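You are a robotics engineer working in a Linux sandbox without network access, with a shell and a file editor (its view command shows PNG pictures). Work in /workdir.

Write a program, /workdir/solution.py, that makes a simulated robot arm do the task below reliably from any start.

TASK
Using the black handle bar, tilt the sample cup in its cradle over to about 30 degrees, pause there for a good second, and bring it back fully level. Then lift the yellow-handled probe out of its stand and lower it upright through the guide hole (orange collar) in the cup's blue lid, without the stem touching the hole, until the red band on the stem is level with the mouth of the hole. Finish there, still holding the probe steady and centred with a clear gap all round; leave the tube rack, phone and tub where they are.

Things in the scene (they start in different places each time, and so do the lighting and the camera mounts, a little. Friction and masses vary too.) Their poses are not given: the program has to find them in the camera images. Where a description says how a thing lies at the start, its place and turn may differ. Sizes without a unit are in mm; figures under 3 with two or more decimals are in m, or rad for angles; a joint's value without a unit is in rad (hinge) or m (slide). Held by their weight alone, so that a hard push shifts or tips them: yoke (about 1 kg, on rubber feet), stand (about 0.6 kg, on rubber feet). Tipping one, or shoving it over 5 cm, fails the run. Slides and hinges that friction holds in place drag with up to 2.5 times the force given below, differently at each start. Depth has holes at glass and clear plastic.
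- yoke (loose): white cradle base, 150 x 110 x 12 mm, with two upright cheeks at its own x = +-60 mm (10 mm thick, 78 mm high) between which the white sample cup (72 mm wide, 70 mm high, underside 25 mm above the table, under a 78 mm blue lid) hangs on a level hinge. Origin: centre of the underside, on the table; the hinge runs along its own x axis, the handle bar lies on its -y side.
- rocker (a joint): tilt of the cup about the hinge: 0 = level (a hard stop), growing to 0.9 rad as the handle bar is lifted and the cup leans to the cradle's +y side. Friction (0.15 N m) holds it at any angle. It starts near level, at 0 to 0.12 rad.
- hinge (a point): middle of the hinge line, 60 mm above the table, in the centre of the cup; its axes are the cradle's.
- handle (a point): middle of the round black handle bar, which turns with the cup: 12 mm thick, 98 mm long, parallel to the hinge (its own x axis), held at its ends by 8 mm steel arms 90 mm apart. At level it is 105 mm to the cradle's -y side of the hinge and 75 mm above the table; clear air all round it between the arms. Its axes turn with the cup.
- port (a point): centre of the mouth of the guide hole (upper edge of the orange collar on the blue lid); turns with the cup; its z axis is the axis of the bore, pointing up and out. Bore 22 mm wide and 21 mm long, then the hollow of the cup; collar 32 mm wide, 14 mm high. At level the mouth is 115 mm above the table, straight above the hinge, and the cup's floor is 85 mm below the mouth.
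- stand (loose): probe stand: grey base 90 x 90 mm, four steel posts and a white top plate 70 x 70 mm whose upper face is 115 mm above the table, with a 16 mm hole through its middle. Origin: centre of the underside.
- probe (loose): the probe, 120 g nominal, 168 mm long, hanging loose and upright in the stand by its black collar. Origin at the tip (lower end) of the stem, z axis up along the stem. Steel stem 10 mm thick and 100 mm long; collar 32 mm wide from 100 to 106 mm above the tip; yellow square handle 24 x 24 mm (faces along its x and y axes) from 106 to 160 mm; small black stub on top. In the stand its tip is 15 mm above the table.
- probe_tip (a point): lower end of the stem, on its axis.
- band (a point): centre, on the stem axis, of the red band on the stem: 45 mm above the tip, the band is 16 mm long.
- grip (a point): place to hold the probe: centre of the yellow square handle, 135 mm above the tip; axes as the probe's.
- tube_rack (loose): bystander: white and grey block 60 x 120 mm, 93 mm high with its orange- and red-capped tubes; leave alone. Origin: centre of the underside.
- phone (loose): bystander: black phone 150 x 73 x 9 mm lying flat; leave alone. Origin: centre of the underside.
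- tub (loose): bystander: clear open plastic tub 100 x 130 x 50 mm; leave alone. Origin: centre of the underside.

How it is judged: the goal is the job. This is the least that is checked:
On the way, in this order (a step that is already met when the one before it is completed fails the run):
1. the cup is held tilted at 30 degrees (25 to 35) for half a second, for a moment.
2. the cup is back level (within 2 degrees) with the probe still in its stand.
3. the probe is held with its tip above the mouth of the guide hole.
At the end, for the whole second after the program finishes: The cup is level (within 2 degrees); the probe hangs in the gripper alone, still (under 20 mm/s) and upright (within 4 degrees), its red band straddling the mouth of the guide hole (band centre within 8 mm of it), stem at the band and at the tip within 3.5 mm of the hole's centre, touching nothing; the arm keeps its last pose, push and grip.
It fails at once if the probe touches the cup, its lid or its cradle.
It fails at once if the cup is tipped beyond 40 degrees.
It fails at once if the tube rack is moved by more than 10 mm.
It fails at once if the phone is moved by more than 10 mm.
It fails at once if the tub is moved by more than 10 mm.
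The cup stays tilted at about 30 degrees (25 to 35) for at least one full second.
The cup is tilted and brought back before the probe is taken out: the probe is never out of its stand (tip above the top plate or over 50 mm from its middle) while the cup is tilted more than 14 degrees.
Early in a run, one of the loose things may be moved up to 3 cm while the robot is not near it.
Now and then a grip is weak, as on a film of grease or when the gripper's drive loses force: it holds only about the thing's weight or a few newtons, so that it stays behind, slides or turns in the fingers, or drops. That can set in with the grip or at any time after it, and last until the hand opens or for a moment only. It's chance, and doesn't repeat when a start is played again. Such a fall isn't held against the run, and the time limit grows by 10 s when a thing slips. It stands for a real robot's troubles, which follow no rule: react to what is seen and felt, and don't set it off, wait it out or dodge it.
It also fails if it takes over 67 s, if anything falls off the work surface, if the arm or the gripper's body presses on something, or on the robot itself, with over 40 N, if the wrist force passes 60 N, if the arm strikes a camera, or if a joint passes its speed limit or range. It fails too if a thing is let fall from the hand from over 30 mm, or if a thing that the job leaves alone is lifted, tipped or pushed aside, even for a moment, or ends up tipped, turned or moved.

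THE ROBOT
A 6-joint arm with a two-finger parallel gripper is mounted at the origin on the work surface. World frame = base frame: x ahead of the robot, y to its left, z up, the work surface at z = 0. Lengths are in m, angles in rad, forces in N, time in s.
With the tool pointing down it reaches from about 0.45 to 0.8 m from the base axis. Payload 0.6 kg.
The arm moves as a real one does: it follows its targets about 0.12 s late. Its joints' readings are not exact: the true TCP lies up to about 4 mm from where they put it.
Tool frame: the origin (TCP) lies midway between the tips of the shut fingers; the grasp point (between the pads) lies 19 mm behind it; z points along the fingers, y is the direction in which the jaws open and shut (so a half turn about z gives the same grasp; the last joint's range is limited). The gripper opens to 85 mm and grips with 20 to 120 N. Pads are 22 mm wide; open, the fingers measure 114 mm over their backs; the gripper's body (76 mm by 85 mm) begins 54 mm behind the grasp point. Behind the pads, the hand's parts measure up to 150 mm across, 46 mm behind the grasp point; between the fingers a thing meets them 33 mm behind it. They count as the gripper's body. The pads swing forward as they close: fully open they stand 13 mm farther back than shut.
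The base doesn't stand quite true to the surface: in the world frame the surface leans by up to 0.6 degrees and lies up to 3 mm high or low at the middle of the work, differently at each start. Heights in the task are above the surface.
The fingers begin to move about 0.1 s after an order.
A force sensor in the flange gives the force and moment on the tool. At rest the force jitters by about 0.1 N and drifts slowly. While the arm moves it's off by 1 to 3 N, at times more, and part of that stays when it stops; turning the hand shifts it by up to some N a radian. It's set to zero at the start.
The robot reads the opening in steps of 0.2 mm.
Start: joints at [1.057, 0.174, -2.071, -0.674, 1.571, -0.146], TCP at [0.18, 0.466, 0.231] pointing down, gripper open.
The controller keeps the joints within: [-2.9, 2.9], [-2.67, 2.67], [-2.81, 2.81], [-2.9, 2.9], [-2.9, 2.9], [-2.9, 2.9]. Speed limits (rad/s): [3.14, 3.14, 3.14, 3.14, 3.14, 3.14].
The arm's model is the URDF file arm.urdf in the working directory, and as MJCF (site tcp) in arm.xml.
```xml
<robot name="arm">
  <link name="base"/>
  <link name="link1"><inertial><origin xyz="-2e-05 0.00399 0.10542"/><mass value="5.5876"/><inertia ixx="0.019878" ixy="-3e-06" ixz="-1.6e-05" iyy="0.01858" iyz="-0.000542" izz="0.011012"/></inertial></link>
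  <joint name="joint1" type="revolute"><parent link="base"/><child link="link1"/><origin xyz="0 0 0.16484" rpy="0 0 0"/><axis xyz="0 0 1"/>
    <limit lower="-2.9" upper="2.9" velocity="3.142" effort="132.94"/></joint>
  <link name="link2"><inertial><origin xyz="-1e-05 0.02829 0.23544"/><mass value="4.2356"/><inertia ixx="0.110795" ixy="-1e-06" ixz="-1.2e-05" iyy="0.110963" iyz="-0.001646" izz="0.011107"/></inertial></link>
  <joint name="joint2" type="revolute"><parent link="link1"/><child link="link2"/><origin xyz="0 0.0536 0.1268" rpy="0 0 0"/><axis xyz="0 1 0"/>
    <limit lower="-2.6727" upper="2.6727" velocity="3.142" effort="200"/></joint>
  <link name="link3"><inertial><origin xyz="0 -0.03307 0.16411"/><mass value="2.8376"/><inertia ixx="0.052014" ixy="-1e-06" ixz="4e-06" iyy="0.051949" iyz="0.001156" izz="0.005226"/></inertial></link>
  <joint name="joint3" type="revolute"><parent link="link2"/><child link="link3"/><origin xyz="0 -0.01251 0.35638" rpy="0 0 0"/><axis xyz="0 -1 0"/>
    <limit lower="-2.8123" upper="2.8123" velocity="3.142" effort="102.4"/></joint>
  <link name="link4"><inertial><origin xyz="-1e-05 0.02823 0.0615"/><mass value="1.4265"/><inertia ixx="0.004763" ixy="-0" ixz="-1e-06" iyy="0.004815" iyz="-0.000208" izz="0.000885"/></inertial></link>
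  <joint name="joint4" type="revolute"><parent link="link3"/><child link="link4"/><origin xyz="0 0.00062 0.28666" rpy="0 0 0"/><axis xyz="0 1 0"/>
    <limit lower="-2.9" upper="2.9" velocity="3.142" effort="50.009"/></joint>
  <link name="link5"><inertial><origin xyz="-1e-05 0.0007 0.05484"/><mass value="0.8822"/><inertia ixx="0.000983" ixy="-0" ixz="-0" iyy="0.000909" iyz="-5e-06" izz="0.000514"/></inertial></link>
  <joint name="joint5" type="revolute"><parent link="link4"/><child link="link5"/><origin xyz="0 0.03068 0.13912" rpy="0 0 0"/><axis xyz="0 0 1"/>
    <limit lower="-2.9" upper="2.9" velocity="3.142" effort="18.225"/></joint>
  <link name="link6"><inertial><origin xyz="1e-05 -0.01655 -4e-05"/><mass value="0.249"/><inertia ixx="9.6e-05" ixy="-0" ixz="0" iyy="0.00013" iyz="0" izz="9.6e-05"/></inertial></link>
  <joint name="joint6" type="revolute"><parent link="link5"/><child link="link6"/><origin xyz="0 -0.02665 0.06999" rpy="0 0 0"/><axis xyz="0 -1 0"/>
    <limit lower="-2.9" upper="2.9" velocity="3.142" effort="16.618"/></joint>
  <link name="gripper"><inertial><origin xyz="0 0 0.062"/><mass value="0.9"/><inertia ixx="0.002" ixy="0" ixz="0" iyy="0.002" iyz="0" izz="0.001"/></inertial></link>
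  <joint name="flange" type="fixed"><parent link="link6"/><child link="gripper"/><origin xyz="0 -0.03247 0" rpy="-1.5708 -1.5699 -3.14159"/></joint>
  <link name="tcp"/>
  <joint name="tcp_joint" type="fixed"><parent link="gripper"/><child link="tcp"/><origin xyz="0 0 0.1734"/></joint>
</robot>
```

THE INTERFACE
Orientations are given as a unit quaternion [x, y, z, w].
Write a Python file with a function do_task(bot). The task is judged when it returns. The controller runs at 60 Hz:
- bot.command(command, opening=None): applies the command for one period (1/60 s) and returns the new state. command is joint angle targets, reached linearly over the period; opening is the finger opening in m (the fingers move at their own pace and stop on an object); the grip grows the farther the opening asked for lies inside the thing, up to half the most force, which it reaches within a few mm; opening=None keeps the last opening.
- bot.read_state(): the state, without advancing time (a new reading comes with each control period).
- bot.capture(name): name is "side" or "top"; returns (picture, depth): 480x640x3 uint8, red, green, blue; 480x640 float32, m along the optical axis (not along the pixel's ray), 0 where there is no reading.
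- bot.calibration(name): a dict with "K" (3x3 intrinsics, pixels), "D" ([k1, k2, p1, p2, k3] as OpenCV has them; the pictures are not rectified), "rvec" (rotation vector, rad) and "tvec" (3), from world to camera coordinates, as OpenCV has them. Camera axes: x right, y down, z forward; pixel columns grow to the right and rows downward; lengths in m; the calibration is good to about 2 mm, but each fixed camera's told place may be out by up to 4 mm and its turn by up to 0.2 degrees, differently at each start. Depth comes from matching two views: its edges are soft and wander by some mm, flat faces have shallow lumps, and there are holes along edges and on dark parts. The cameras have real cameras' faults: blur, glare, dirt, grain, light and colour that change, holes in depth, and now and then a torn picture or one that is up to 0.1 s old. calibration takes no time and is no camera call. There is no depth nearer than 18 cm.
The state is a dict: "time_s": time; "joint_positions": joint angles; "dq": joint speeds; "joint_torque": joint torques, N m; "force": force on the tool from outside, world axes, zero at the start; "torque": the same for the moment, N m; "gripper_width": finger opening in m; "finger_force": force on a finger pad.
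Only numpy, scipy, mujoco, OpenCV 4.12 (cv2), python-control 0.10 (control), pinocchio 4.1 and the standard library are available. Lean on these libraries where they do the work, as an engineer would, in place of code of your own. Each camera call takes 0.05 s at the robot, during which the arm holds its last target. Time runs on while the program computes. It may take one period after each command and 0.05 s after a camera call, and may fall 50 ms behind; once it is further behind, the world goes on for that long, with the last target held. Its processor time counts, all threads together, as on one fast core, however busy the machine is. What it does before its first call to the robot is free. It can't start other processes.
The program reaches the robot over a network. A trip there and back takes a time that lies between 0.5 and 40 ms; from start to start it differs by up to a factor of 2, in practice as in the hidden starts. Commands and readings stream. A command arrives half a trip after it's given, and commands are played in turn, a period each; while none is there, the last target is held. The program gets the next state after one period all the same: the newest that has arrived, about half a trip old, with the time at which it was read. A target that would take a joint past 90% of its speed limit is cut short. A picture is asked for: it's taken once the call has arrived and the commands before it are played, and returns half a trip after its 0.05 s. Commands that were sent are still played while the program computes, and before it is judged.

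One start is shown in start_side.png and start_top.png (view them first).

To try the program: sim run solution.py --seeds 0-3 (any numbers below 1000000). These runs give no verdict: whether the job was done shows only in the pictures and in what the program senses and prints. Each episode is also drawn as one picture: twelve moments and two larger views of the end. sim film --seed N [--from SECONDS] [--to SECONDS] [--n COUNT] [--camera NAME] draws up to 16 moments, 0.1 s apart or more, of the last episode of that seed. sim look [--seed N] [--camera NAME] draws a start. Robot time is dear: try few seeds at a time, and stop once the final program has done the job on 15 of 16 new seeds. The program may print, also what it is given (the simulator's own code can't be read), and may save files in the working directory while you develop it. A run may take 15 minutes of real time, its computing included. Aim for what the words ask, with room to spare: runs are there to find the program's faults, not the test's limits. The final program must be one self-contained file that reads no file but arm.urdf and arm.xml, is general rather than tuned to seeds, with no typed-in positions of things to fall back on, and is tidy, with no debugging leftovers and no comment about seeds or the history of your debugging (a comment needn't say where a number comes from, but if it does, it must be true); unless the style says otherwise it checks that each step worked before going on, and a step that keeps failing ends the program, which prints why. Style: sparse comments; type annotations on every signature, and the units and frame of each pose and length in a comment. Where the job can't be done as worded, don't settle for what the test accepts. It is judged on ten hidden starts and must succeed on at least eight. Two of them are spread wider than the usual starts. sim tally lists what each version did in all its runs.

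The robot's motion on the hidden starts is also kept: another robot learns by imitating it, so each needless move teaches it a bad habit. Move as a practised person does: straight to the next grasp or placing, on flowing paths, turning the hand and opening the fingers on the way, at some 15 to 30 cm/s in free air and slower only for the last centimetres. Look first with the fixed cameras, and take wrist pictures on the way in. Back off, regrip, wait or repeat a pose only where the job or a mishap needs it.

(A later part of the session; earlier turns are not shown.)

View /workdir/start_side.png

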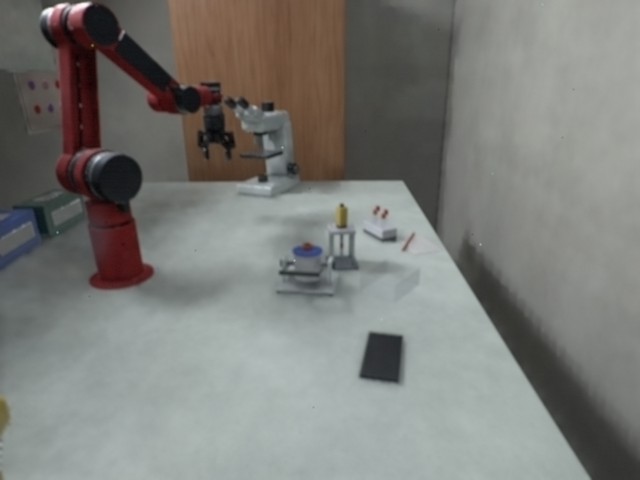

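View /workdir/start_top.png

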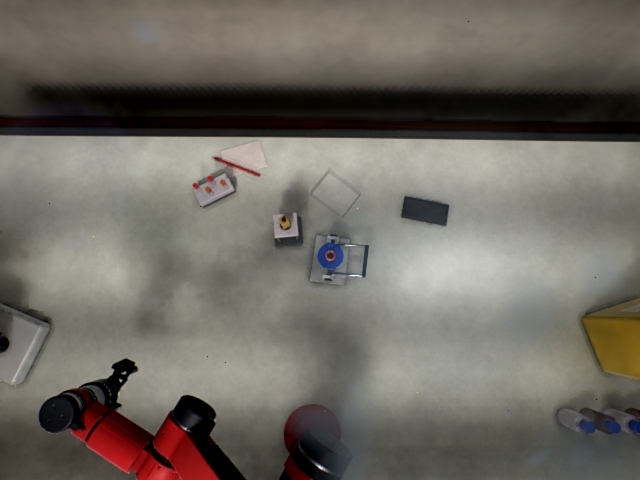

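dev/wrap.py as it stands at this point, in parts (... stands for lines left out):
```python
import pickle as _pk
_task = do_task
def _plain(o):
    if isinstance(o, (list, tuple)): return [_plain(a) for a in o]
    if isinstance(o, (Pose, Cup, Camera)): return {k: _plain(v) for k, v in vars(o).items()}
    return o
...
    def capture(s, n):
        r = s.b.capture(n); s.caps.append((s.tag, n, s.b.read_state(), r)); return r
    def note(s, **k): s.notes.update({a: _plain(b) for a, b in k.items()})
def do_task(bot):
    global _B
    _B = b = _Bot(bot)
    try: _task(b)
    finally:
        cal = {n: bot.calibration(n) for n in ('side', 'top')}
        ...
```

View /workdir/pics/part_0_6.png

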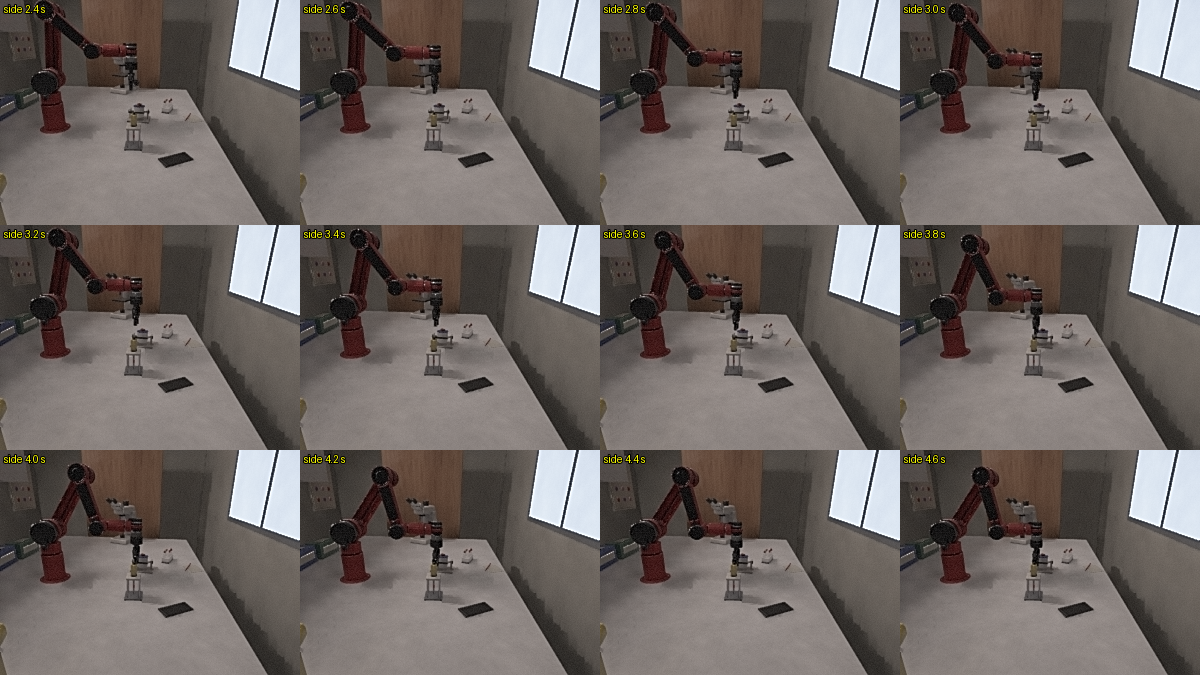

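```bash
cd /workdir; cat > solution.py <<'E'
"""Tilt the sample cup and level it again, then hold the probe centred in its guide hole.

Neither the cameras nor the joint readings are true enough for the hole on their own. Gripping the
handle bar tells where the cup is along the jaws' closing direction; across that direction the side
camera compares the stem with the lid in one and the same picture.

Lengths are in m, angles in rad, forces in N and times in s. The hand frame is the tool frame moved
back to the grasp point.
"""
from collections import deque
from typing import Any, Callable, NamedTuple, Sequence

import cv2
import mujoco
import numpy as np
from scipy.optimize import approx_fprime, least_squares
from scipy.spatial.transform import Rotation

Array = np.ndarray
X, Y, Z = np.eye(3)
RATE = 60  # Hz
ATTEMPTS = 4
TILT = np.radians(30)
PAUSE = 1.4  # s

# Cup frame (origin at the hinge, turning with the cup), m.
BAR = np.array([0.0, -0.105, 0.015])
PORT = 0.055 * Z
LID = 0.041 * Z
# Probe frame (origin at the tip, z up the stem), m.
BAND = 0.045 * Z
GRIP = 0.135 * Z
# Above the table, m.
HINGE_HEIGHT = 0.060
PARKED_TIP_HEIGHT = 0.015
CUP_FLOOR_HEIGHT = 0.030
TRAVEL_HEIGHT = 0.230  # of the empty hand
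# Between the pads, m.
BAR_WIDTH, BAR_OPENING = 0.012, 0.040
HANDLE_WIDTH, HANDLE_OPENING = 0.024, 0.050


class TaskError(Exception):
    """A step failed for good."""


class Mishap(Exception):
    """A step failed and can be tried again."""


# ---------------------------------------------------------------- geometry

def turn(axis: Array, angle: float = 1.0) -> Array:
    """Rotation matrix of the rotation vector axis * angle (rad)."""
    return cv2.Rodrigues(np.asarray(axis, float) * angle)[0]


def unit(vector: Array) -> Array:
    return vector / np.linalg.norm(vector)


class Pose(NamedTuple):
    p: Array  # origin in the parent frame, m
    R: Array  # axes in the parent frame

    def at(self, points: Array) -> Array:
        """Points in this frame (m) as points in the parent frame (m)."""
        return points @ self.R.T + self.p

    def inverse(self) -> "Pose":
        return Pose(-self.R.T @ self.p, self.R.T)

    def moved(self, step: Array) -> "Pose":
        """This pose shifted by step (parent frame, m)."""
        return Pose(self.p + step, self.R)

    def slid(self, dx: float, dy: float, spin: float = 0.0) -> "Pose":
        """This pose shifted along its own x and y (m) and spun about its own z (rad)."""
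        return self @ Pose(np.array([dx, dy, 0.0]), turn(Z, spin))

    def raised_to(self, height: float) -> "Pose":
        """This pose at a z of at least height (parent frame, m)."""
        return self.moved(max(height - self.p[2], 0.0) * Z)

    def __matmul__(self, other: "Pose") -> "Pose":
        return Pose(self.at(other.p), self.R @ other.R)


class Cup(NamedTuple):
    hinge: Pose  # middle of the hinge with the cradle's axes, world, m
    tilt: float  # rad

    def pose(self) -> Pose:
        """The cup frame (world, m)."""
        return Pose(self.hinge.p, self.hinge.R @ turn(-X, self.tilt))

    def moved(self, step: Array) -> "Cup":
        """The cup shifted by step (world, m)."""
        return Cup(self.hinge.moved(step), self.tilt)


def prism(radius: float, *levels: float, sides: int = 20) -> Array:
    """Corners of a regular prism about z with a ring at each level (own frame, m)."""
    angles = (np.arange(sides) + 0.5) * 2 * np.pi / sides
    return np.array([[radius * np.cos(a), radius * np.sin(a), z] for z in levels for a in angles])


def box(half_x: float, half_y: float, *levels: float) -> Array:
    """Corners of a box about z with a rectangle at each level (own frame, m)."""
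    return prism(np.sqrt(2), *levels, sides=4) * (half_x, half_y, 1.0)


def in_reach(points: Array) -> Array:
    """Whether world points (m) lie in or near the arm's working ring, ahead of the base."""
    radius = np.hypot(points[..., 0], points[..., 1])
    return (radius > 0.33) & (radius < 0.88) & (points[..., 0] > 0.25)


# Convex parts of one colour each, in painting order. Cup frame, m.
LID_PARTS = [prism(0.039, 0.035, LID[2], sides=32), prism(0.039, LID[2], sides=32),
             prism(0.016, LID[2], PORT[2]), prism(0.016, PORT[2]), prism(0.011, PORT[2])]
BAR_PARTS = [prism(0.006, -0.049, 0.049, sides=12)[:, ::-1] + BAR]
# Probe frame, m.
STEM_PARTS = [prism(0.005, 0.0, 0.100, sides=12), prism(0.005, 0.037, 0.053, sides=12),
              prism(0.016, 0.100, 0.106)]
HEAD_PARTS = [prism(0.016, 0.100, 0.106), box(0.012, 0.012, 0.106, 0.160),
              box(0.012, 0.012, 0.160), prism(0.006, 0.160, 0.168, sides=12)]
# The hand holding the bar (cup frame, m) and the probe (probe frame, m), from above.
BAR_GRASP = Pose(BAR, turn(X, np.pi))
PROBE_GRASP = Pose(GRIP, turn(X, np.pi))


# ---------------------------------------------------------------- cameras

class Camera:
    def __init__(self, name: str, calibration: dict[str, Array], blur: tuple[float, float]) -> None:
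        self.name = name
        self.K, self.D = np.asarray(calibration["K"], float), np.asarray(calibration["D"], float)
        self.pose = Pose(np.asarray(calibration["tvec"], float), turn(calibration["rvec"])).inverse()  # world, m
        self.blur = blur  # of brightness and of colour, px

    def project(self, points: Array) -> Array:
        """Pixels of world points (m)."""
        local = self.pose.inverse().at(np.atleast_2d(points))
        return cv2.projectPoints(local, np.zeros(3), np.zeros(3), self.K, self.D)[0][:, 0]

    def rays(self, pixels: Array) -> Array:
        """World directions through the pixels, scaled to a depth of 1 m."""
        flat = cv2.undistortPoints(np.asarray(pixels, float).reshape(-1, 1, 2), self.K, self.D)[:, 0]
        return np.c_[flat, np.ones(len(flat))] @ self.pose.R.T

    def hit(self, pixel: Array, table: Pose, height: float) -> Array:
        """World point (m) seen at the pixel that lies height (m) above the table (world, m)."""
        ray, up = self.rays(pixel)[0], table.R[:, 2]
        return self.pose.p + ray * (height + (table.p - self.pose.p) @ up) / (ray @ up)

    def across(self, point: Array) -> Array:
        """The level world direction square to the line of sight to a world point (m)."""
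        return unit(np.cross(point - self.pose.p, Z))


def merge(images: Sequence[Array]) -> Array:
    """Mean without each pixel's extremes, which drops a torn frame."""
    stack = np.array(images)
    total = stack.sum(0, dtype=np.float32)
    if len(stack) < 3:
        return total / len(stack)
    return (total - stack.max(0) - stack.min(0)) / (len(stack) - 2)


def sample(image: Array, pixels: Array) -> Array:
    """The image's values at a 2-D array of pixels."""
    return cv2.remap(image, pixels.astype(np.float32), None, cv2.INTER_LINEAR)


class View:
    """A few frames of one camera, merged and white-balanced on the table."""

    def __init__(self, camera: Camera, frames: Sequence[tuple[Array, Array]], hand: Pose, opening: float) -> None:
        """hand (world, m) and opening (m) tell which pixels the gripper hides."""
        self.camera = camera
        rgb = merge([picture for picture, _ in frames])
        self.depth = merge([depth for _, depth in frames[:3]])  # along the optical axis, m
        pixels, points = self.points(np.mgrid[0:rgb.shape[1]:5, 0:rgb.shape[0]:5].reshape(2, -1).T)
        on_table = in_reach(points) & (np.abs(points[:, 2]) < 0.02)
        if on_table.sum() < 50:
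            raise Mishap(f"the {camera.name} camera does not see the table")
        self.table_points = points[on_table]  # world, m
        white = np.median(rgb[pixels[on_table, 1], pixels[on_table, 0]], axis=0)
        self.rgb = cv2.transform(rgb, np.diag(1 / np.maximum(white, 1)))
        self.grey = cv2.cvtColor(self.rgb, cv2.COLOR_RGB2GRAY)
        self.hidden = np.zeros(self.depth.shape, np.uint8)
        for part in (box(0.011, opening / 2 + 0.010, 0.019, -0.020),
                     np.vstack([box(0.018, opening / 2 + 0.015, -0.020), box(0.018, 0.065, -0.050, -0.080)]),
                     prism(0.042, -0.054, -0.220)):
            outline = np.round(camera.project(hand.at(part))).astype(np.int32)
            cv2.fillConvexPoly(self.hidden, cv2.convexHull(outline), 1)

    def points(self, pixels: Array) -> tuple[Array, Array]:
        """The pixels that have a depth, and their world points (m)."""
        depth = self.depth[pixels[:, 1], pixels[:, 0]]
        points = self.camera.pose.p + self.camera.rays(pixels) * depth[:, None]
        return pixels[depth > 0.1], points[depth > 0.1]

    def blueness(self) -> Array:
        r, g, b = cv2.split(self.rgb)
        return np.clip((b - np.maximum(r, g)) / (b + 0.3), 0, 0.3)

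    def yellow(self) -> Array:
        r, g, b = cv2.split(self.rgb)
        return (np.minimum(r, g) - b > 0.05 + 0.2 * g) & (g - b > 0.8 * (r - g))

    def blobs(self, mask: Array) -> list[tuple[Array, Array]]:
        """Pixels and median world point (m) of each patch of the mask in reach, largest first."""
        count, labels, stats, _ = cv2.connectedComponentsWithStats(mask.astype(np.uint8))
        found = []
        for label in sorted(range(1, count), key=lambda i: -stats[i, 4])[:25]:
            left, top, width, height, area = stats[label]
            if 20 <= area <= 2000:
                pixels = np.argwhere(labels[top:top + height, left:left + width] == label)[:, ::-1] + (left, top)
                points = self.points(pixels)[1]
                if len(points) >= 3 and in_reach(np.median(points, axis=0)):
                    found.append((pixels, np.median(points, axis=0)))
        return found


# ---------------------------------------------------------------- fitting shapes to pictures

class Sighting(NamedTuple):
    view: View
    parts: Sequence[Array]  # object frame, m
    place: Callable[[Array], Pose]  # the object's pose (world, m) for given parameters
    grey_weight: float  # of brightness against colour
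    striped: bool = False  # whether the backdrop may change from row to row


class Patch:
    """The pixels round an object in one view, to be compared with a drawing of its parts."""

    def __init__(self, sighting: Sighting, parameters: Array) -> None:
        view, parts, self.place, grey_weight, striped = sighting
        self.camera = view.camera
        self.corners = np.vstack(parts)  # object frame, m
        self.splits = np.cumsum([len(part) for part in parts])[:-1]
        corners = self.place(parameters).at(self.corners)  # world, m
        outline = self.camera.project(corners)
        size = np.array(view.depth.shape[::-1])
        low = np.clip(outline.min(0).astype(int) - 7, 0, size - 2)
        high = np.clip(outline.max(0).astype(int) + 9, low + 2, size)
        window = np.s_[low[1]:high[1], low[0]:high[0]]
        rows, columns = np.mgrid[window]
        self.shape = rows.shape
        self.grid = np.array([columns.ravel(), rows.ravel()], np.float32)

        body = self.draw(parameters).sum(2) > 0.3
        near = cv2.dilate(body.astype(np.uint8), cv2.getStructuringElement(cv2.MORPH_ELLIPSE, (7, 7))) > 0
        nearest = self.camera.pose.inverse().at(corners)[:, 2].min()
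        in_front = (view.depth[window] > 0.1) & (view.depth[window] < nearest - 0.09)
        self.used = near & (cv2.dilate(in_front | view.hidden[window], np.ones((5, 5), np.uint8)) == 0)
        self.visible = (self.used & body).sum() > 0.25 * body.sum()

        rgb = view.rgb[window][self.used]
        self.seen = np.c_[grey_weight * view.grey[window][self.used], rgb @ [0.7, -0.7, 0.0], rgb @ [0.4, 0.4, -0.8]]
        pitch = 3 if striped else high[1] - low[1]
        stripes = 1 - np.abs(rows[self.used, None] - np.arange(low[1], high[1] + pitch, pitch)) / pitch
        self.backdrop = np.c_[np.maximum(stripes, 0), (columns[self.used] - outline[:, 0].mean()) / 30]

    def draw(self, parameters: Array) -> Array:
        """Each part's share of each pixel."""
        pixels = self.camera.project(self.place(parameters).at(self.corners)).astype(np.float32)
        free, layers = np.ones(self.grid.shape[1], np.float32), []
        for corners in reversed(np.split(pixels, self.splits)):
            hull = cv2.convexHull(corners)[:, 0]
            edges = np.concatenate([hull[1:], hull[:1]]) - hull
            normals = edges[:, ::-1] * np.float32([1, -1]) / (np.hypot(*edges.T)[:, None] + 1e-9)
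            outside = (normals @ self.grid - (normals * hull).sum(1)[:, None]).max(0)
            layer = free * np.clip(0.5 - outside, 0, 1)
            free = free - layer
            layers.append(layer.reshape(self.shape))
        return np.dstack(layers)

    @staticmethod
    def unexplained(seen: Array, basis: Array) -> Array:
        colours = np.linalg.solve(basis.T @ basis + 1e-3 * np.eye(basis.shape[1]), basis.T @ seen)
        return (seen - basis @ colours).ravel()

    def misfit(self, parameters: Array) -> Array:
        """Picture minus drawing, each part in the colour that suits best."""
        sharp, misfits = self.draw(parameters), []
        for seen, blur in zip((self.seen[:, :1], self.seen[:, 1:]), self.camera.blur):
            layers = cv2.GaussianBlur(sharp, (0, 0), blur).reshape(sharp.shape)[self.used]
            backdrop = self.backdrop * (1 - layers.sum(1, keepdims=True))
            misfits.append(self.unexplained(seen, np.hstack([layers, backdrop])))
        return np.concatenate(misfits)

    def match(self, parameters: Array) -> float:
        """Share of the patch's contrast that the drawing explains."""
        if not self.visible:
            return 0.0
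        contrast = np.sum(self.unexplained(self.seen, self.backdrop) ** 2)
        return float(1 - np.sum(self.misfit(parameters) ** 2) / (contrast + 1e-9))


def fit(sightings: Sequence[Sighting], spread: Sequence[float], start: Array | None = None,
        rounds: int = 2) -> tuple[Array, list[float]]:
    """Parameters (start or zero, give or take spread) that best explain the sightings, and each one's match."""
    scale = np.array(spread)
    expected = best = np.zeros(len(scale)) if start is None else start
    for _ in range(rounds):
        patches = [Patch(sighting, best) for sighting in sightings]

        def residuals(step: Array) -> Array:
            trial = best + step * scale
            misfits = [patch.misfit(trial) / 0.08 for patch in patches if patch.visible]
            return np.concatenate([m / (1 + m * m) ** 0.25 for m in misfits] + [(trial - expected) / scale])

        def jacobian(step: Array) -> Array:
            return approx_fprime(step, residuals, 0.01).reshape(-1, len(step))

        best = best + scale * least_squares(residuals, np.zeros(len(scale)), jacobian, ftol=2e-3, max_nfev=8).x
    return best, [patch.match(best) for patch in patches]


def ridge(view: View, line: Array, gap: float, shifts: Array) -> Array:
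    """How much darker a line of world points (m) is than its sides, gap (m) away, for each world shift (m)."""
    aside = gap * unit(np.cross(line[-1] - line[0], line.mean(0) - view.camera.pose.p))
    pixels = shifted_pixels(view.camera, np.vstack([line - aside, line, line + aside]), shifts)
    left, middle, right = np.split(sample(view.grey, pixels), 3, axis=1)
    clear = np.split(sample(view.hidden, pixels), 3, axis=1)[1] == 0
    sides = np.minimum(left, right)
    return np.sum(clear * (sides - middle) / (sides + middle + 0.1), axis=1) / np.maximum(clear.sum(1), 4)


def shifted_pixels(camera: Camera, points: Array, shifts: Array) -> Array:
    """Pixels of a small group of world points (m), one row for each small world shift (m)."""
    centre = points.mean(0)
    return camera.project(points) + (camera.project(centre + shifts) - camera.project(centre))[:, None]


# ---------------------------------------------------------------- finding the table and the cup

def find_table(views: Sequence[View]) -> Pose:
    """A frame on the work surface with z along its normal (world, m)."""
    middle = 0.62 * X  # of the arm's reach, world, m
    planes = []
    for view in views:
        points = view.table_points - middle
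        basis = np.c_[points[:, :2], np.ones(len(points))]
        keep = np.ones(len(points), bool)
        for _ in range(3):
            plane = np.linalg.lstsq(basis[keep], points[keep, 2], rcond=None)[0]
            keep = np.abs(basis @ plane - points[:, 2]) < 0.007
        planes.append(plane)
    slope_x, slope_y, height = np.mean(planes, axis=0)
    # Depth is biased by more than the surface can be off, so its height counts only in part.
    return Pose(middle + 0.35 * height * Z, turn(np.array([slope_y, -slope_x, 0.0])))


def bar_line(cup: Cup) -> Array:
    """Points along the handle bar (world, m)."""
    return cup.pose().at(BAR + np.outer(np.linspace(-0.045, 0.045, 19), X))


def bar_contrast(view: View, cup: Cup) -> float:
    return float(ridge(view, bar_line(cup), 0.012, np.zeros((1, 3)))[0])


def cup_sightings(view: View, place: Callable[[Array], Cup]) -> list[Sighting]:
    return [Sighting(view, LID_PARTS, lambda x: place(x).pose(), 0.25),
            Sighting(view, BAR_PARTS, lambda x: place(x).pose(), 0.7)]


def find_cup(top: View, side: View, table: Pose) -> Cup:
    """Find the cup on the table (world, m), and shift the cameras so that they agree about it."""
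    height = HINGE_HEIGHT + LID[2]
    lids = [pixels for pixels, point in top.blobs(top.blueness() > 0.12) if abs(point[2] - height) < 0.03]
    if not lids:
        raise Mishap("the blue lid is not in view")
    lid = top.camera.hit((lids[0].min(0) + lids[0].max(0)) / 2, table, height)  # world, m
    cups = [Cup(Pose(lid, table.R @ turn(Z, yaw)), 0.06) for yaw in np.radians(np.arange(0, 360, 3))]
    guess = max((cup.moved(lid - cup.pose().at(LID)) for cup in cups), key=lambda cup: bar_contrast(top, cup))
    across = side.camera.across(lid)

    def place(x: Array) -> Cup:
        return Cup(guess.hinge.slid(*x[:3]), guess.tilt + x[3])

    x, _ = fit(cup_sightings(top, place), [0.01, 0.01, 0.1, 0.02], rounds=1)
    x, matches = fit(cup_sightings(top, place) + cup_sightings(side, lambda x: place(x).moved(x[4] * across + x[5] * Z)),
                     [0.01, 0.01, 0.1, 0.1, 0.01, 0.01], np.r_[x, 0.0, 0.0])
    print('DBG cup', place(x).hinge.p.round(3), 'yaw', np.degrees(np.arctan2(*place(x).hinge.R[1::-1, 0])).round(), 'tilt', round(place(x).tilt, 3), x[4:].round(4), np.round(matches, 2))
    if min(matches[0], matches[2]) < 0.5 or max(matches[1], matches[3]) < 0.3:
        raise Mishap("the cup does not look as described")
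    side.camera.pose = side.camera.pose.moved(-x[4] / 2 * across - x[5] * Z)
    top.camera.pose = top.camera.pose.moved(x[4] / 2 * across)
    return Cup(place(x).hinge.moved(x[4] / 2 * across), float(np.clip(place(x).tilt, 0.0, 0.12)))


def track_cup(top: View, side: View, cup: Cup) -> Cup:
    """Find the cup again within a few cm of where it was, though the arm may hide much of it."""
    steps = np.arange(-0.036, 0.037, 0.003)
    shifts = np.array([[dx, dy, 0.0] for dx in steps for dy in steps]) @ cup.hinge.R.T  # world, m
    rings = cup.pose().at(np.vstack([prism(0.033, LID[2]), prism(0.046, LID[2])]))
    score = 0.3 * ridge(side, bar_line(cup), 0.012, shifts)
    for view in (top, side):
        inner, outer = np.split(sample(view.blueness(), shifted_pixels(view.camera, rings, shifts)), 2, axis=1)
        score += (inner - outer).mean(1)
    guess = cup.moved(shifts[score.argmax()])

    def place(x: Array) -> Cup:
        return Cup(guess.hinge.slid(*x[:3]), cup.tilt)

    x, matches = fit(cup_sightings(top, place) + cup_sightings(side, place), [0.01, 0.01, 0.03])
    print('DBG track', ((place(x).hinge.p - cup.hinge.p) * 1e3).round(1), x.round(4), np.round(matches, 2))
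    if max(matches) < 0.4:
        raise Mishap("the cup is not where it was")
    return place(x)


def seen_tilt(side: View, cup: Cup) -> float:
    """The cup's believed tilt (rad), unless the bar clearly shows at another."""
    tilts = np.arange(0.0, 0.7, 0.01)
    contrast = np.array([bar_contrast(side, Cup(cup.hinge, tilt)) for tilt in tilts])
    believed = contrast[np.abs(tilts - max(cup.tilt, 0.0)) < 0.035].max()
    print('DBG seen tilt', round(cup.tilt, 3), tilts[contrast.argmax()].round(2), believed.round(3), contrast.max().round(3))
    return cup.tilt if contrast.max() < 1.3 * max(believed, 0.04) else float(tilts[contrast.argmax()])


# ---------------------------------------------------------------- finding the probe

def find_standing_probe(top: View, table: Pose, tip_height: float) -> Pose | None:
    """Pose (world, m) of the probe standing with its tip tip_height (m) above the table (world, m)."""
    for pixels, point in top.blobs(top.yellow()):
        if not 0.10 < point[2] - tip_height < 0.185:
            continue
        guess = Pose(top.camera.hit(pixels.mean(0), table, tip_height + GRIP[2]) - table.R @ GRIP, table.R)
        head = Sighting(top, HEAD_PARTS, lambda x: guess.slid(*x), 0.35)
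        x, _ = fit([head], [0.01, 0.01], rounds=1)
        x = max((np.r_[x, spin] for spin in np.radians(np.arange(-45, 45, 10))), key=Patch(head, x).match)
        x, (match,) = fit([head], [0.01, 0.01, 0.5], x, rounds=1)
        print('DBG probe', guess.slid(*x).p.round(4), np.degrees(x[2]).round(), round(match, 2))
        if match > 0.6:
            return guess.slid(*x)
    return None


def plain_backdrop(side: View, probe: Pose) -> Array:
    """The least sideways shift (world, m) of the probe (world, m) that leaves no upright edge behind its stem."""
    edges = np.abs(cv2.Sobel(cv2.GaussianBlur(side.grey, (0, 0), 1.0), cv2.CV_32F, 1, 0, scale=1 / 8))
    edges = cv2.dilate(np.maximum(edges - 0.012, 0), np.ones((1, 9), np.uint8))
    offsets = np.arange(-15, 16) * 0.005
    shifts = np.outer(offsets, side.camera.across(probe.p))
    stem = probe.at(np.outer(np.linspace(0, 0.055, 12), Z))
    clutter = sample(edges, shifted_pixels(side.camera, stem, shifts)).mean(1)
    print('DBG clutter', clutter[15].round(4), offsets[np.argmin(clutter + 0.25 * np.abs(offsets))])
    return shifts[np.argmin(clutter + 0.25 * np.abs(offsets))]


def align_to_lid(side: View, cup: Cup) -> None:
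    """Shift the side camera so that it sees the lid just where the cup is taken to be."""
    across = side.camera.across(cup.hinge.p)
    lid = Sighting(side, LID_PARTS, lambda x: cup.pose().moved(x[0] * across + x[1] * Z), 0.25)
    x, (match,) = fit([lid], [0.01, 0.01])
    print('DBG lid', (x * 1e3).round(1), round(match, 2))
    if match < 0.5:
        raise Mishap("the side camera does not see the lid")
    side.camera.pose = side.camera.pose.moved(-x[0] * across - x[1] * Z)


def find_held_probe(side: View, hand: Pose) -> Pose:
    """The probe's pose (world, m) in the hand (world, m). Between flat pads it can only slide and swing."""
    def place(x: Array) -> Pose:
        return hand @ Pose(x[0] * X, turn(Y, x[2])) @ PROBE_GRASP.inverse().moved(x[1] * Z)

    stem = Sighting(side, STEM_PARTS, place, 1.0, striped=True)
    x, (match,) = fit([stem], [0.004, 0.01, 0.02])
    print('DBG held', (x * 1e3).round(1), round(match, 2))
    if match < 0.75 or abs(x[1]) > 0.006 or abs(x[2]) > 0.02:
        starts = [np.array([0.0, slide, swing]) for slide in np.arange(0, 0.041, 0.01) for swing in np.arange(-6, 7) * 0.05]
        other, (other_match,) = fit([stem], [0.006, 0.01, 0.1], max(starts, key=lambda x: Patch(stem, x).match(x)))
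        print('DBG held wide', (other * 1e3).round(1), round(other_match, 2))
        if other_match > match + 0.03:
            x, match = other, other_match
    if match < 0.3:
        raise Mishap("the side camera does not see the stem below the hand")
    return place(x)


# ---------------------------------------------------------------- the arm

def progress(time: float, cruise: float, ramp: float) -> float:
    """Share of a move done after time (s); it takes cruise + ramp (s), with smooth ramps at both ends."""
    def run(t: float) -> float:
        u = min(max(t / ramp, 0.0), 1.0)
        return ramp * (u ** 3 - u ** 4 / 2) + max(t - ramp, 0.0)

    return (run(time) - run(time - cruise)) / cruise


class Arm:
    GRASP_DEPTH = 0.019  # grasp point behind the TCP, m
    LEVER = 0.16  # force sensor to grasp point, m
    RAMP = 0.45  # s

    def __init__(self, bot: Any) -> None:
        self.model = mujoco.MjModel.from_xml_path("arm.xml")
        self.data = mujoco.MjData(self.model)
        self.bot = bot
        self.state = bot.read_state()
        self.joints = np.array(self.state["joint_positions"])  # last target, rad
        self.goal = self.forward(self.joints)  # last hand target, world, m
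        self.opening = float(self.state["gripper_width"])  # asked for, m
        self.wrenches = deque([np.zeros(6)], maxlen=4)  # world axes, N and N m
        self.zero = np.zeros(6)

    def forward(self, joints: Array) -> Pose:
        """The hand's pose (world, m) at the joint angles (rad)."""
        self.data.qpos[:] = joints
        mujoco.mj_kinematics(self.model, self.data)
        tcp = self.data.site("tcp")
        axes = tcp.xmat.reshape(3, 3).copy()
        return Pose(tcp.xpos - self.GRASP_DEPTH * axes[:, 2], axes)

    def solve(self, hand: Pose, joints: Array) -> Array:
        """Joint angles (rad) near the given ones for a hand pose (world, m)."""
        jacobian = np.zeros((6, 6))
        for _ in range(40):
            now = self.forward(joints)
            error = np.r_[hand.p - now.p, Rotation.from_matrix(hand.R @ now.R.T).as_rotvec()]
            if np.abs(error).max() < 2e-5:
                break
            mujoco.mj_comPos(self.model, self.data)
            mujoco.mj_jacSite(self.model, self.data, jacobian[:3], jacobian[3:], self.model.site("tcp").id)
            step = np.linalg.solve(jacobian.T @ jacobian + 1e-5 * np.eye(6), jacobian.T @ error)
            joints = joints + step / max(1.0, np.abs(step).max() / 0.3)
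        return joints

    def hand(self) -> Pose:
        """The hand's pose by the joint readings (world, m)."""
        return self.forward(self.state["joint_positions"])

    def tare(self) -> None:
        self.zero = np.mean(self.wrenches, axis=0)

    def side_push(self) -> float:
        """Force (N) on the fingers along the hand's y, from the moment, which is the steadier reading."""
        return float(-(np.mean(self.wrenches, axis=0) - self.zero)[3:] @ self.goal.R[:, 0] / self.LEVER)

    def back_push(self) -> float:
        """Force (N) on the hand against the way the fingers point."""
        return float(-(np.mean(self.wrenches, axis=0) - self.zero)[:3] @ self.goal.R[:, 2])

    def spans(self, width: float) -> bool:
        """Whether the fingers stand at about this width (m)."""
        return abs(self.state["gripper_width"] - width) < 0.004

    def holds(self, width: float) -> bool:
        """Whether the fingers firmly hold something of this width (m)."""
        return self.spans(width) and self.state["finger_force"] > 15

    def step(self, hand: Pose) -> None:
        """Aim at a hand pose (world, m) for one period."""
        joints = self.solve(hand, self.joints)
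        if np.any(np.abs(joints) > self.model.jnt_range[:, 1] - 0.02) or np.abs(joints - self.joints).max() > 2.8 / RATE:
            raise TaskError("the path is beyond the joints' range or speed")
        self.goal, self.joints = hand, joints
        self.state = self.bot.command(joints, self.opening)
        self.wrenches.append(np.r_[self.state["force"], self.state["torque"]])

    def hold(self, seconds: float) -> None:
        for _ in range(round(seconds * RATE)):
            self.step(self.goal)

    def move(self, *legs: tuple[Pose, float], until: Callable[[], bool] = lambda: False) -> bool:
        """Pass through hand poses (world, m) at their speeds (m/s), rounding the corners.

        Brakes and returns False if the condition comes true on the way.
        """
        start = last = self.goal
        plan, end = [], 0.0
        for hand, speed in legs:
            spin = Rotation.from_matrix(hand.R @ last.R.T).as_rotvec()
            cruise = max(np.linalg.norm(hand.p - last.p) / speed, np.linalg.norm(spin) / 1.0, 0.02)
            plan.append((end, cruise, hand.p - last.p, spin))
            end, last = end + cruise, hand
        time, pace = 0.0, 1.0
        while time < end + self.RAMP and pace > 0:
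            time += pace / RATE
            p, axes = start
            for begin, cruise, shift, spin in plan:
                share = progress(time - begin, cruise, self.RAMP)
                p, axes = p + share * shift, turn(spin, share) @ axes
            self.step(Pose(p, axes))
            if pace < 1 or until():
                pace -= 0.25
        return pace == 1

    def give(self, slack: float = 0.0) -> Array:
        """One period's step (world, m) that yields to a side push beyond slack (N)."""
        push = self.side_push()
        return self.goal.R[:, 1] * 0.0012 * (push - np.clip(push, -slack, slack)) / RATE

    def relax(self, seconds: float) -> None:
        for _ in range(round(seconds * RATE)):
            self.step(self.goal.moved(self.give()))

    def grip(self, width: float, speed: float) -> None:
        """Close on a thing of this width (m) at speed (m/s), centring on it once a finger meets it."""
        self.hold(0.1)
        self.tare()
        start, offset, centre = self.goal, 0.0, None  # offset and centre: along the hand's y, m
        while self.opening > width - 0.002:
            self.opening -= max(speed, 4 * (self.opening - width - 0.008)) / RATE
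            if centre is not None:
                offset += np.clip(centre - offset, -0.02 / RATE, 0.02 / RATE)
            elif abs(self.side_push()) > 1.0:
                centre = np.sign(self.side_push()) * max(self.state["gripper_width"] - width, 0.0) / 2
            self.step(start.slid(0.0, offset))
        self.opening = width - 0.010
        self.relax(0.25)
        print('DBG grip', round(self.state['time_s'], 1), centre, (start.inverse().at(self.goal.p) * 1e3).round(1), round(self.side_push(), 1), self.state['gripper_width'], round(self.state['finger_force']))

    def release(self, opening: float) -> None:
        """Open the fingers to opening (m)."""
        self.opening = opening
        self.hold(0.15)


# ---------------------------------------------------------------- the job

def persist(name: str, action: Callable[[], None], recover: Callable[[], None] = lambda: None) -> None:
    """Do a step, recovering and trying again after a mishap."""
    for attempt in range(ATTEMPTS):
        try:
            if attempt:
                recover()
            action()
            return
        except Mishap as mishap:
            print(f"{name}: {mishap}")
    raise TaskError(f"{name} failed {ATTEMPTS} times")


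class Job:
    HOVER = 0.035  # tip above the mouth while the stem is sighted, m
    LIFT = 0.140  # out of the stand, m

    table: Pose  # world, m
    cup: Cup
    probe: Pose  # where it rests, world, m
    pick: Pose  # the hand as it took the probe, world, m
    backdrop: View  # side view with nothing of the robot above the lid

    def __init__(self, bot: Any) -> None:
        self.arm = Arm(bot)
        self.bot = bot
        self.top = Camera("top", bot.calibration("top"), (0.5, 1.4))
        self.side = Camera("side", bot.calibration("side"), (1.2, 2.5))
        self.bar_grasp = BAR_GRASP  # cup frame, m

    def run(self) -> None:
        persist("finding the things", self.survey)
        persist("taking the handle bar", self.take_bar, self.back_off_bar)
        persist("tilting the cup", self.tilt_cup, self.regrip_bar)
        persist("levelling the cup", self.level_cup, self.regrip_bar)
        persist("placing the probe", self.place_probe, self.recover_probe)

    def look(self, camera: Camera, frames: int = 1) -> View:
        pictures = [self.bot.capture(camera.name) for _ in range(frames)]
        self.arm.state = self.bot.read_state()
        return View(camera, pictures, self.arm.hand(), self.arm.state["gripper_width"])

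    def survey(self) -> None:
        top, self.backdrop = self.look(self.top, 3), self.look(self.side, 3)
        self.table = find_table([top, self.backdrop])
        self.cup = find_cup(top, self.backdrop, self.table)
        probe = find_standing_probe(top, self.table, PARKED_TIP_HEIGHT)
        if probe is None:
            raise Mishap("the probe is not in view")
        self.probe = probe
        self.bar_grasp = min((BAR_GRASP, BAR_GRASP.slid(0.0, 0.0, np.pi)),
                             key=lambda grasp: abs(self.arm.solve(self.cup.pose() @ grasp, self.arm.joints)[5]))

    # The cup

    def at_bar(self) -> Pose:
        """The hand's pose on the bar (world, m)."""
        return self.cup.pose() @ self.bar_grasp

    def take_bar(self) -> None:
        arm = self.arm
        arm.opening = BAR_OPENING
        hover = self.at_bar().moved(0.048 * Z)
        arm.move((hover.raised_to(min(arm.goal.p[2], TRAVEL_HEIGHT)), 0.28), (hover, 0.22))
        # The cradle may have been shifted while the hand was on its way.
        self.cup = track_cup(self.look(self.top), self.look(self.side), self.cup)
        arm.tare()
        if not arm.move((self.at_bar().moved(0.040 * Z), 0.08), (self.at_bar(), 0.07), until=lambda: arm.back_push() > 7):
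            raise Mishap("the fingers met something on the way down")
        self.grip_bar()

    def back_off_bar(self) -> None:
        self.arm.release(BAR_OPENING)
        self.arm.move((self.arm.goal.raised_to(self.at_bar().p[2] + 0.048), 0.15))

    def grip_bar(self) -> None:
        self.arm.grip(BAR_WIDTH, 0.02)
        if not self.arm.holds(BAR_WIDTH):
            raise Mishap("no firm grip on the bar")
        self.cup = self.cup.moved(self.arm.goal.p - self.at_bar().p)

    def regrip_bar(self) -> None:
        self.arm.release(BAR_OPENING)
        self.cup = Cup(self.cup.hinge, max(seen_tilt(self.look(self.side, 3), self.cup), 0.0))
        self.arm.move((self.at_bar(), 0.06))
        self.grip_bar()

    def turn_cup(self, tilt: float) -> None:
        """Turn the hand with the cup to tilt (rad) for one period, letting the hinge find its place."""
        self.cup = Cup(self.cup.hinge.moved(self.arm.give(slack=1.0)), tilt)
        self.arm.step(self.at_bar())
        if not self.arm.holds(BAR_WIDTH):
            raise Mishap("the grip on the bar gave way")

    @staticmethod
    def sweep(start: float, end: float) -> list[float]:
        """One tilt (rad) per period from start to end."""
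        cruise = max(abs(end - start) / 0.5, 0.05)
        return [start + (end - start) * progress(tick / RATE, cruise, Arm.RAMP)
                for tick in range(1, int((cruise + Arm.RAMP) * RATE) + 2)]

    def check_tilt(self, side: View) -> None:
        if seen_tilt(side, self.cup) != self.cup.tilt:
            raise Mishap("the bar slid in the fingers")

    def update_probe(self, top: View) -> None:
        self.probe = find_standing_probe(top, self.table, PARKED_TIP_HEIGHT) or self.probe

    def tilt_cup(self) -> None:
        for tilt in self.sweep(self.cup.tilt, TILT):
            self.turn_cup(tilt)
        end = self.arm.state["time_s"] + PAUSE
        self.arm.hold(0.2)
        self.check_tilt(self.look(self.side, 3))
        self.update_probe(self.look(self.top, 3))
        self.arm.hold(end - self.bot.read_state()["time_s"])

    def lower_to_stop(self) -> None:
        """Turn the cup back until the hand feels more than the hinge's drag."""
        creep, overrun = 0.05, 0.07  # rad/s, rad
        start = self.cup.tilt
        swing = self.sweep(start, min(start, 0.045 + 0.1 * start))
        pushes = deque([3.0], maxlen=30)  # N
        tick = 0
        while self.cup.tilt > -overrun:
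            self.turn_cup(swing[min(tick, len(swing) - 1)] - creep * tick / RATE)
            tick += 1
            push = self.arm.back_push()
            if push > 9 or (self.cup.tilt < 0.08 and tick > 30 and push > max(np.median(pushes), 1.5) + 2.5):
                print('DBG stop', round(self.cup.tilt, 3), round(push, 1), np.median(pushes).round(1))
                # The arm lags its target, which has therefore run past the stop.
                for _ in range(4):
                    self.turn_cup(self.cup.tilt + creep * 0.035)
                return
            pushes.append(push)
        raise Mishap("the level stop was not felt")

    def level_cup(self) -> None:
        self.lower_to_stop()
        self.arm.relax(0.4)
        self.cup = Cup(self.cup.hinge, 0.0)
        top, side = self.look(self.top), self.look(self.side)
        self.check_tilt(side)
        seen = track_cup(top, side, self.cup)
        self.update_probe(top)
        # The bar lies midway between the pads: move all that was seen to where the arm feels it.
        closing = self.arm.goal.R[:, 1]
        shift = closing * ((self.arm.hand().p - seen.pose().at(BAR)) @ closing)  # world, m
        print('DBG shift', (shift * 1e3).round(1), round(self.arm.side_push(), 1), round(self.arm.back_push(), 1))
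        self.cup = Cup(Pose(seen.hinge.p + shift, self.cup.hinge.R), 0.0)
        self.probe = self.probe.moved(shift)
        for camera in (self.top, self.side):
            camera.pose = camera.pose.moved(shift)

    # The probe

    def place_probe(self) -> None:
        self.take_probe()
        self.insert_probe(self.carry_probe())

    def take_probe(self) -> None:
        arm = self.arm
        grasp = max(((self.probe @ PROBE_GRASP).slid(0.0, 0.0, k * np.pi / 2) for k in range(4)),
                    key=lambda hand: hand.R[:, 0] @ self.at_bar().R[:, 0])
        arm.release(HANDLE_OPENING)
        if not arm.move((arm.goal.raised_to(TRAVEL_HEIGHT), 0.25), (grasp.moved(0.078 * Z), 0.27), (grasp, 0.13),
                        until=lambda: arm.back_push() > 10):
            raise Mishap("the hand met something on the way to the probe")
        arm.grip(HANDLE_WIDTH, 0.035)
        self.pick = arm.goal
        if not arm.holds(HANDLE_WIDTH):
            raise Mishap("no firm grip on the probe")

    def over_port(self, height: float) -> Pose:
        """The probe (world, m) with its tip height (m) above the mouth, the jaws set as on the bar."""
        cup = self.cup.pose()
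        return Pose(cup.at(PORT + height * Z), cup.R @ self.bar_grasp.R @ PROBE_GRASP.R.T)

    def recheck_cup(self) -> None:
        """Use the clear view of the cup that there is while the hand is at the stand."""
        top, side = self.look(self.top), self.look(self.side)
        dx, dy, _ = self.cup.hinge.inverse().at(track_cup(top, side, self.cup).hinge.p)  # cradle frame, m
        # Along y, touch is truer than sight unless the cradle has plainly moved.
        self.cup = Cup(self.cup.hinge.slid(dx, dy if abs(dy) > 0.006 else 0.0), 0.0)
        if np.linalg.norm(self.probe.p - self.side.pose.p) > np.linalg.norm(self.cup.hinge.p - self.side.pose.p):
            self.backdrop = side

    def sight_probe(self) -> Pose:
        """The hand's pose in the frame of the probe it holds (m)."""
        self.arm.hold(0.2)
        side = self.look(self.side, 5)
        if not self.arm.holds(HANDLE_WIDTH):
            raise Mishap("the grip on the probe gave way")
        align_to_lid(side, self.cup)
        return find_held_probe(side, self.arm.hand()).inverse() @ self.arm.hand()

    def carry_probe(self) -> Pose:
        """Bring the probe over the lid; returns the hand's pose in the probe's frame (m)."""
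        arm = self.arm
        self.recheck_cup()
        hover = self.over_port(self.HOVER)
        hover = hover.moved(plain_backdrop(self.backdrop, hover))
        if not arm.move((self.pick.moved(self.LIFT * self.table.R[:, 2]), 0.15), (hover @ PROBE_GRASP, 0.22),
                        until=lambda: not arm.spans(HANDLE_WIDTH)):
            raise Mishap("the probe slipped out of the fingers")
        return self.sight_probe()

    def insert_probe(self, grasp: Pose) -> None:
        """Lower the probe into the hole; grasp is the hand's pose in the probe's frame (m)."""
        arm = self.arm
        goal = self.over_port(-BAND[2])
        if not arm.move((self.over_port(0.022) @ grasp, 0.06), (goal @ grasp, 0.05),
                        until=lambda: not arm.holds(HANDLE_WIDTH)):
            raise Mishap("the grip on the probe gave way")
        arm.hold(0.3)
        probe = find_held_probe(self.look(self.side, 3), arm.hand())
        print('DBG final', round(arm.state['time_s'], 1), (goal.inverse().at(probe.at(np.array([0 * Z, BAND, .1 * Z]))) * 1e3).round(1).tolist())

    def recover_probe(self) -> None:
        raise TaskError("todo")


def do_task(bot: Any) -> None:
    cv2.setNumThreads(1)
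    try:
        Job(bot).run()
    except TaskError as error:
        print(f"stopped: {error}")
E
python - <<'E'
s=open('/workdir/dev/wrap.py').read()
s=s.replace('''    if isinstance(o, (list, tuple)): return''','''    if isinstance(o, (Pose, Cup)): return {k: _plain(v) for k, v in o._asdict().items()}
    if isinstance(o, (list, tuple)): return''')
s=s.replace("def do_task(bot):",'''_look = Job.look
def _lk(s, camera, frames=1):
    global _J
    _J = s
    b = s.bot; b.tag = len(b.notes)
    b.notes[b.tag] = {k: _plain(getattr(s, k, None)) for k in ('cup', 'probe', 'table', 'top', 'side')}
    return _look(s, camera, frames)
Job.look = _lk
def _after(): pass
def do_task(bot):''').replace("try: _task(b)","try: _task(b); _after()").replace("        cal = {","""        ff = np.array([l[2]['finger_force'] for l in b.log]); op = np.array([l[1] for l in b.log]); tt = np.array([l[2]['time_s'] for l in b.log])
        shut = np.isclose(op, .002) | np.isclose(op, .014); weak = shut & np.roll(shut, 14) & (ff < 40)
        if weak.any(): print('WEAK', tt[weak][[0, -1]], ff[weak].mean())
        cal = {""")
open('/workdir/dev/wrap.py','w').write(s)
E
cat > dev/touch.py <<'E'


def _after():
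    # development only: measure the real gap round the stem by touching the bore
    a = _J.arm; home = a.goal; out = []
    for ax in (1, 0):
        for sg in (1, -1):
            a.hold(.3); a.tare(); d = 0; tr = []
            while d < .011:
                d += .005 / RATE; a.step(home.moved(home.R[:, ax] * sg * d))
                m = abs((np.mean(a.wrenches, 0) - a.zero)[3:] @ home.R[:, 1 - ax])
                if m > .15: break
            out.append(home.inverse().at(a.hand().p)[ax] * 1e3); print('touch', ax, sg, round(out[-1], 2))
            a.move((home, .03))
    print('CENTRE ERR hand y %.2f x %.2f  half gaps %.2f %.2f' % (-(out[0] + out[1]) / 2, -(out[2] + out[3]) / 2, (out[0] - out[1]) / 2, (out[2] - out[3]) / 2), home.R[:, 0].round(2))
E
sed -i 's#${SRC:-dev/p1.py dev/p2.py} dev/wrap.py#solution.py dev/wrap.py $2#' dev/run.sh; sh dev/run.sh 4-7 dev/touch.py
```

```text
seed 4: ran (31.07 s, 0.42 s of it while the program computed)
  peaks (forces smoothed over 0.04 s; joint_speed as a share of its limit): {'wrist_N': 10.11, 'joint_speed': 0.32}
  printed:
    DBG cup [0.479 0.283 0.061] yaw -19.0 tilt 0.098 [-0.0001  0.0023] [0.93 0.92 0.94 0.57]
    DBG probe [ 0.5403 -0.0824  0.0159] -8.0 0.9
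    DBG track [16.6 -6.7 -0.1] [-0.0001 -0.0008  0.0243] [0.   0.   0.91 0.54]
    DBG grip 5.9 -0.0008000000000000004 [ 0.  -1.4  0. ] 0.9 0.01008 58
    DBG seen tilt 0.524 0.5 0.102 0.102
    DBG probe [ 0.5403 -0.0824  0.0159] -8.0 0.89
    DBG stop -0.016 5.9 2.6
    DBG seen tilt 0.0 0.0 0.165 0.165
    DBG track [ 0.1 -5.7  0. ] [-0.0011  0.0007 -0.0215] [0.95 0.   0.82 0.83]
    DBG probe [ 0.5403 -0.0824  0.0159] -8.0 0.9
    DBG shift [1.2 3.8 0. ] -0.7 8.0
    DBG grip 15.5 None [-0.   0.1 -0. ] 0.4 0.023360000000000002 60
    DBG track [ 0.8  1.9 -0. ] [ 0.0002  0.002  -0.0166] [0.93 0.92 0.   0.57]
    DBG clutter 0.0032 0.0
    placing the probe: the probe slipped out of the fingers
    stopped: todo
    touch 1 1 10.5
    touch 1 -1 -10.53
    touch 0 1 10.51
    touch 0 -1 -10.51
    CENTRE ERR hand y 0.01 x 0.00  half gaps 10.52 10.51 [ 0.99 -0.14 -0.01]
    WEAK [15.65   29.7667] 0.3540231716239227
seed 5: ran (29.32 s, 0.33 s of it while the program computed)
  peaks (forces smoothed over 0.04 s; joint_speed as a share of its limit): {'wrist_N': 11.76, 'joint_speed': 0.28}
  printed:
    DBG cup [ 0.448 -0.257  0.058] yaw -10.0 tilt 0.113 [ 0.0004 -0.0009] [0.98 0.92 0.92 0.61]
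    DBG probe [0.5735 0.0792 0.0163] -52.0 0.88
    DBG track [-25.7  12.    0.1] [-0.0004  0.0015 -0.0069] [0.98 0.   0.   0.65]
    DBG grip 7.5 -0.00016000000000000042 [-0.  -0.6  0. ] -1.9 0.00992 58
    DBG seen tilt 0.524 0.51 0.348 0.348
    DBG probe [0.5734 0.079  0.0163] 35.0 0.85
    DBG stop -0.022 4.5 1.8
    DBG seen tilt 0.0 0.69 0.058 0.097
    levelling the cup: the bar slid in the fingers
    DBG seen tilt 0.0 0.0 0.187 0.187
    DBG grip 15.5 0.0008000000000000004 [0.  1.4 0. ] -0.4 0.00992 59
    DBG stop -0.042 9.1 7.6
    DBG seen tilt 0.0 0.69 -0.078 0.088
    levelling the cup: the bar slid in the fingers
    DBG seen tilt 0.0 0.0 0.188 0.188
    DBG grip 19.2 None [0.  0.4 0. ] 1.0 0.00992 58
    DBG stop -0.025 8.7 5.5
    DBG seen tilt 0.0 0.69 0.028 0.092
    levelling the cup: the bar slid in the fingers
    DBG seen tilt 0.0 0.0 0.224 0.224
    DBG grip 22.6 None [ 0.  0. -0.] -0.1 0.00992 58
    DBG stop -0.025 7.7 4.2
    DBG seen tilt 0.0 0.69 -0.013 0.088
    levelling the cup: the bar slid in the fingers
    stopped: levelling the cup failed 4 times
    touch 1 1 1.69
    touch 1 -1 1.38
    touch 0 1 0.17
    touch 0 -1 0.11
    CENTRE ERR hand y -1.54 x -0.14  half gaps 0.15 0.03 [ 0.98 -0.17 -0.  ]
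seed 6: ran (36.03 s, 0.49 s of it while the program computed)
  peaks (forces smoothed over 0.04 s; joint_speed as a share of its limit): {'wrist_N': 5.83, 'joint_speed': 0.31}
  printed:
    DBG cup [0.491 0.182 0.061] yaw -5.0 tilt 0.033 [ 0.0048 -0.0021] [0.95 0.95 0.9  0.11]
    DBG probe [ 0.4974 -0.1937  0.0157] -22.0 0.88
    DBG track [ 0.7 -0.5 -0. ] [ 0.0008 -0.0005  0.1074] [0.96 0.   0.63 0.  ]
    DBG grip 6.1 -0.0014400000000000003 [-0.  -1.6  0. ] 1.4 0.01072 57
    DBG seen tilt 0.524 0.64 -0.184 0.335
    tilting the cup: the bar slid in the fingers
    DBG seen tilt 0.524 0.63 -0.178 0.294
    DBG grip 10.3 0.0012800000000000008 [ 0.   1.9 -0. ] -1.2 0.01008 58
    DBG seen tilt 0.524 0.55 0.287 0.287
    DBG probe [ 0.4975 -0.1938  0.0157] -21.0 0.87
    DBG stop 0.006 4.0 0.9
    DBG seen tilt 0.0 0.03 0.108 0.108
    DBG track [13.5 -4.5 -0.1] [ 0.0014 -0.0018 -0.0583] [0.97 0.   0.   0.43]
    DBG probe [ 0.4974 -0.1938  0.0157] -22.0 0.85
    DBG shift [-0.1  4.5 -0.1] 0.8 2.5
    DBG grip 18.7 None [0.  0.1 0. ] 0.3 0.023360000000000002 58
    DBG track [-0.4  1.4  0. ] [-0.0004 -0.0016 -0.0275] [0.96 0.93 0.   0.34]
    DBG clutter 1e-04 0.0
    DBG lid [-1.7  2. ] 0.92
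    DBG held [ 0.3 -1.4  4. ] 0.92
    DBG held [ 1.  -2.6  1.2] 0.9
    DBG final 24.9 [[0.4, 0.1, 1.4], [0.5, 0.0, 46.4], [0.6, 0.0, 101.4]]
    touch 1 1 6.11
    touch 1 -1 -6.85
    touch 0 1 6.29
    touch 0 -1 -6.71
    CENTRE ERR hand y 0.37 x 0.21  half gaps 6.48 6.50 [ 1.    0.02 -0.01]
seed 7: ran (34.23 s, 0.61 s of it while the program computed)
  peaks (forces smoothed over 0.04 s; joint_speed as a share of its limit): {'wrist_N': 7.94, 'joint_speed': 0.41}
  printed:
    DBG cup [ 0.409 -0.114  0.059] yaw -12.0 tilt 0.054 [-0.0004  0.0024] [0.96 0.94 0.94 0.66]
    DBG probe [0.5068 0.141  0.0165] -23.0 0.92
    DBG track [-13.9  -7.6  -0.1] [ 0.     -0.0014 -0.0203] [0.95 0.   0.93 0.68]
    DBG grip 6.9 -0.0035200000000000006 [ 0.  -4.2  0. ] -1.8 0.01008 58
    DBG seen tilt 0.524 0.5 0.289 0.289
    DBG probe [0.5068 0.1411 0.0165] -24.0 0.92
    DBG stop -0.016 4.1 1.0
    DBG seen tilt 0.0 0.0 0.061 0.061
    DBG track [-0.9 -5.  -0. ] [ 0.0003  0.001  -0.0098] [0.94 0.   0.94 0.87]
    DBG probe [0.5069 0.1411 0.0165] -22.0 0.92
    DBG shift [0.9 3.8 0.1] -1.1 6.0
    DBG grip 17.1 None [ 0.   0.2 -0. ] 0.8 0.023680000000000003 58
    DBG track [0.  0.3 0. ] [-0.0001  0.0003  0.017 ] [0.94 0.93 0.94 0.7 ]
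    DBG clutter 0.0 0.0
    DBG lid [-0.7 -2.6] 0.95
    DBG held [-1.2 -2.9  2.2] 0.97
    DBG held [-1.  -2.7  2.7] 0.91
    DBG final 23.0 [[0.3, -0.0, -0.1], [0.3, -0.0, 44.9], [0.2, -0.0, 99.9]]
    touch 1 1 6.66
    touch 1 -1 -6.35
    touch 0 1 5.97
    touch 0 -1 -7.13
    CENTRE ERR hand y -0.16 x 0.58  half gaps 6.51 6.55 [ 0.97 -0.23  0.  ]
seed 4 drawn, picture: /workdir/pics/film_17_4.png
seed 5 drawn, picture: /workdir/pics/film_17_5.png
seed 6 drawn, picture: /workdir/pics/film_17_6.png
seed 7 drawn, picture: /workdir/pics/film_17_7.png
4 run
```

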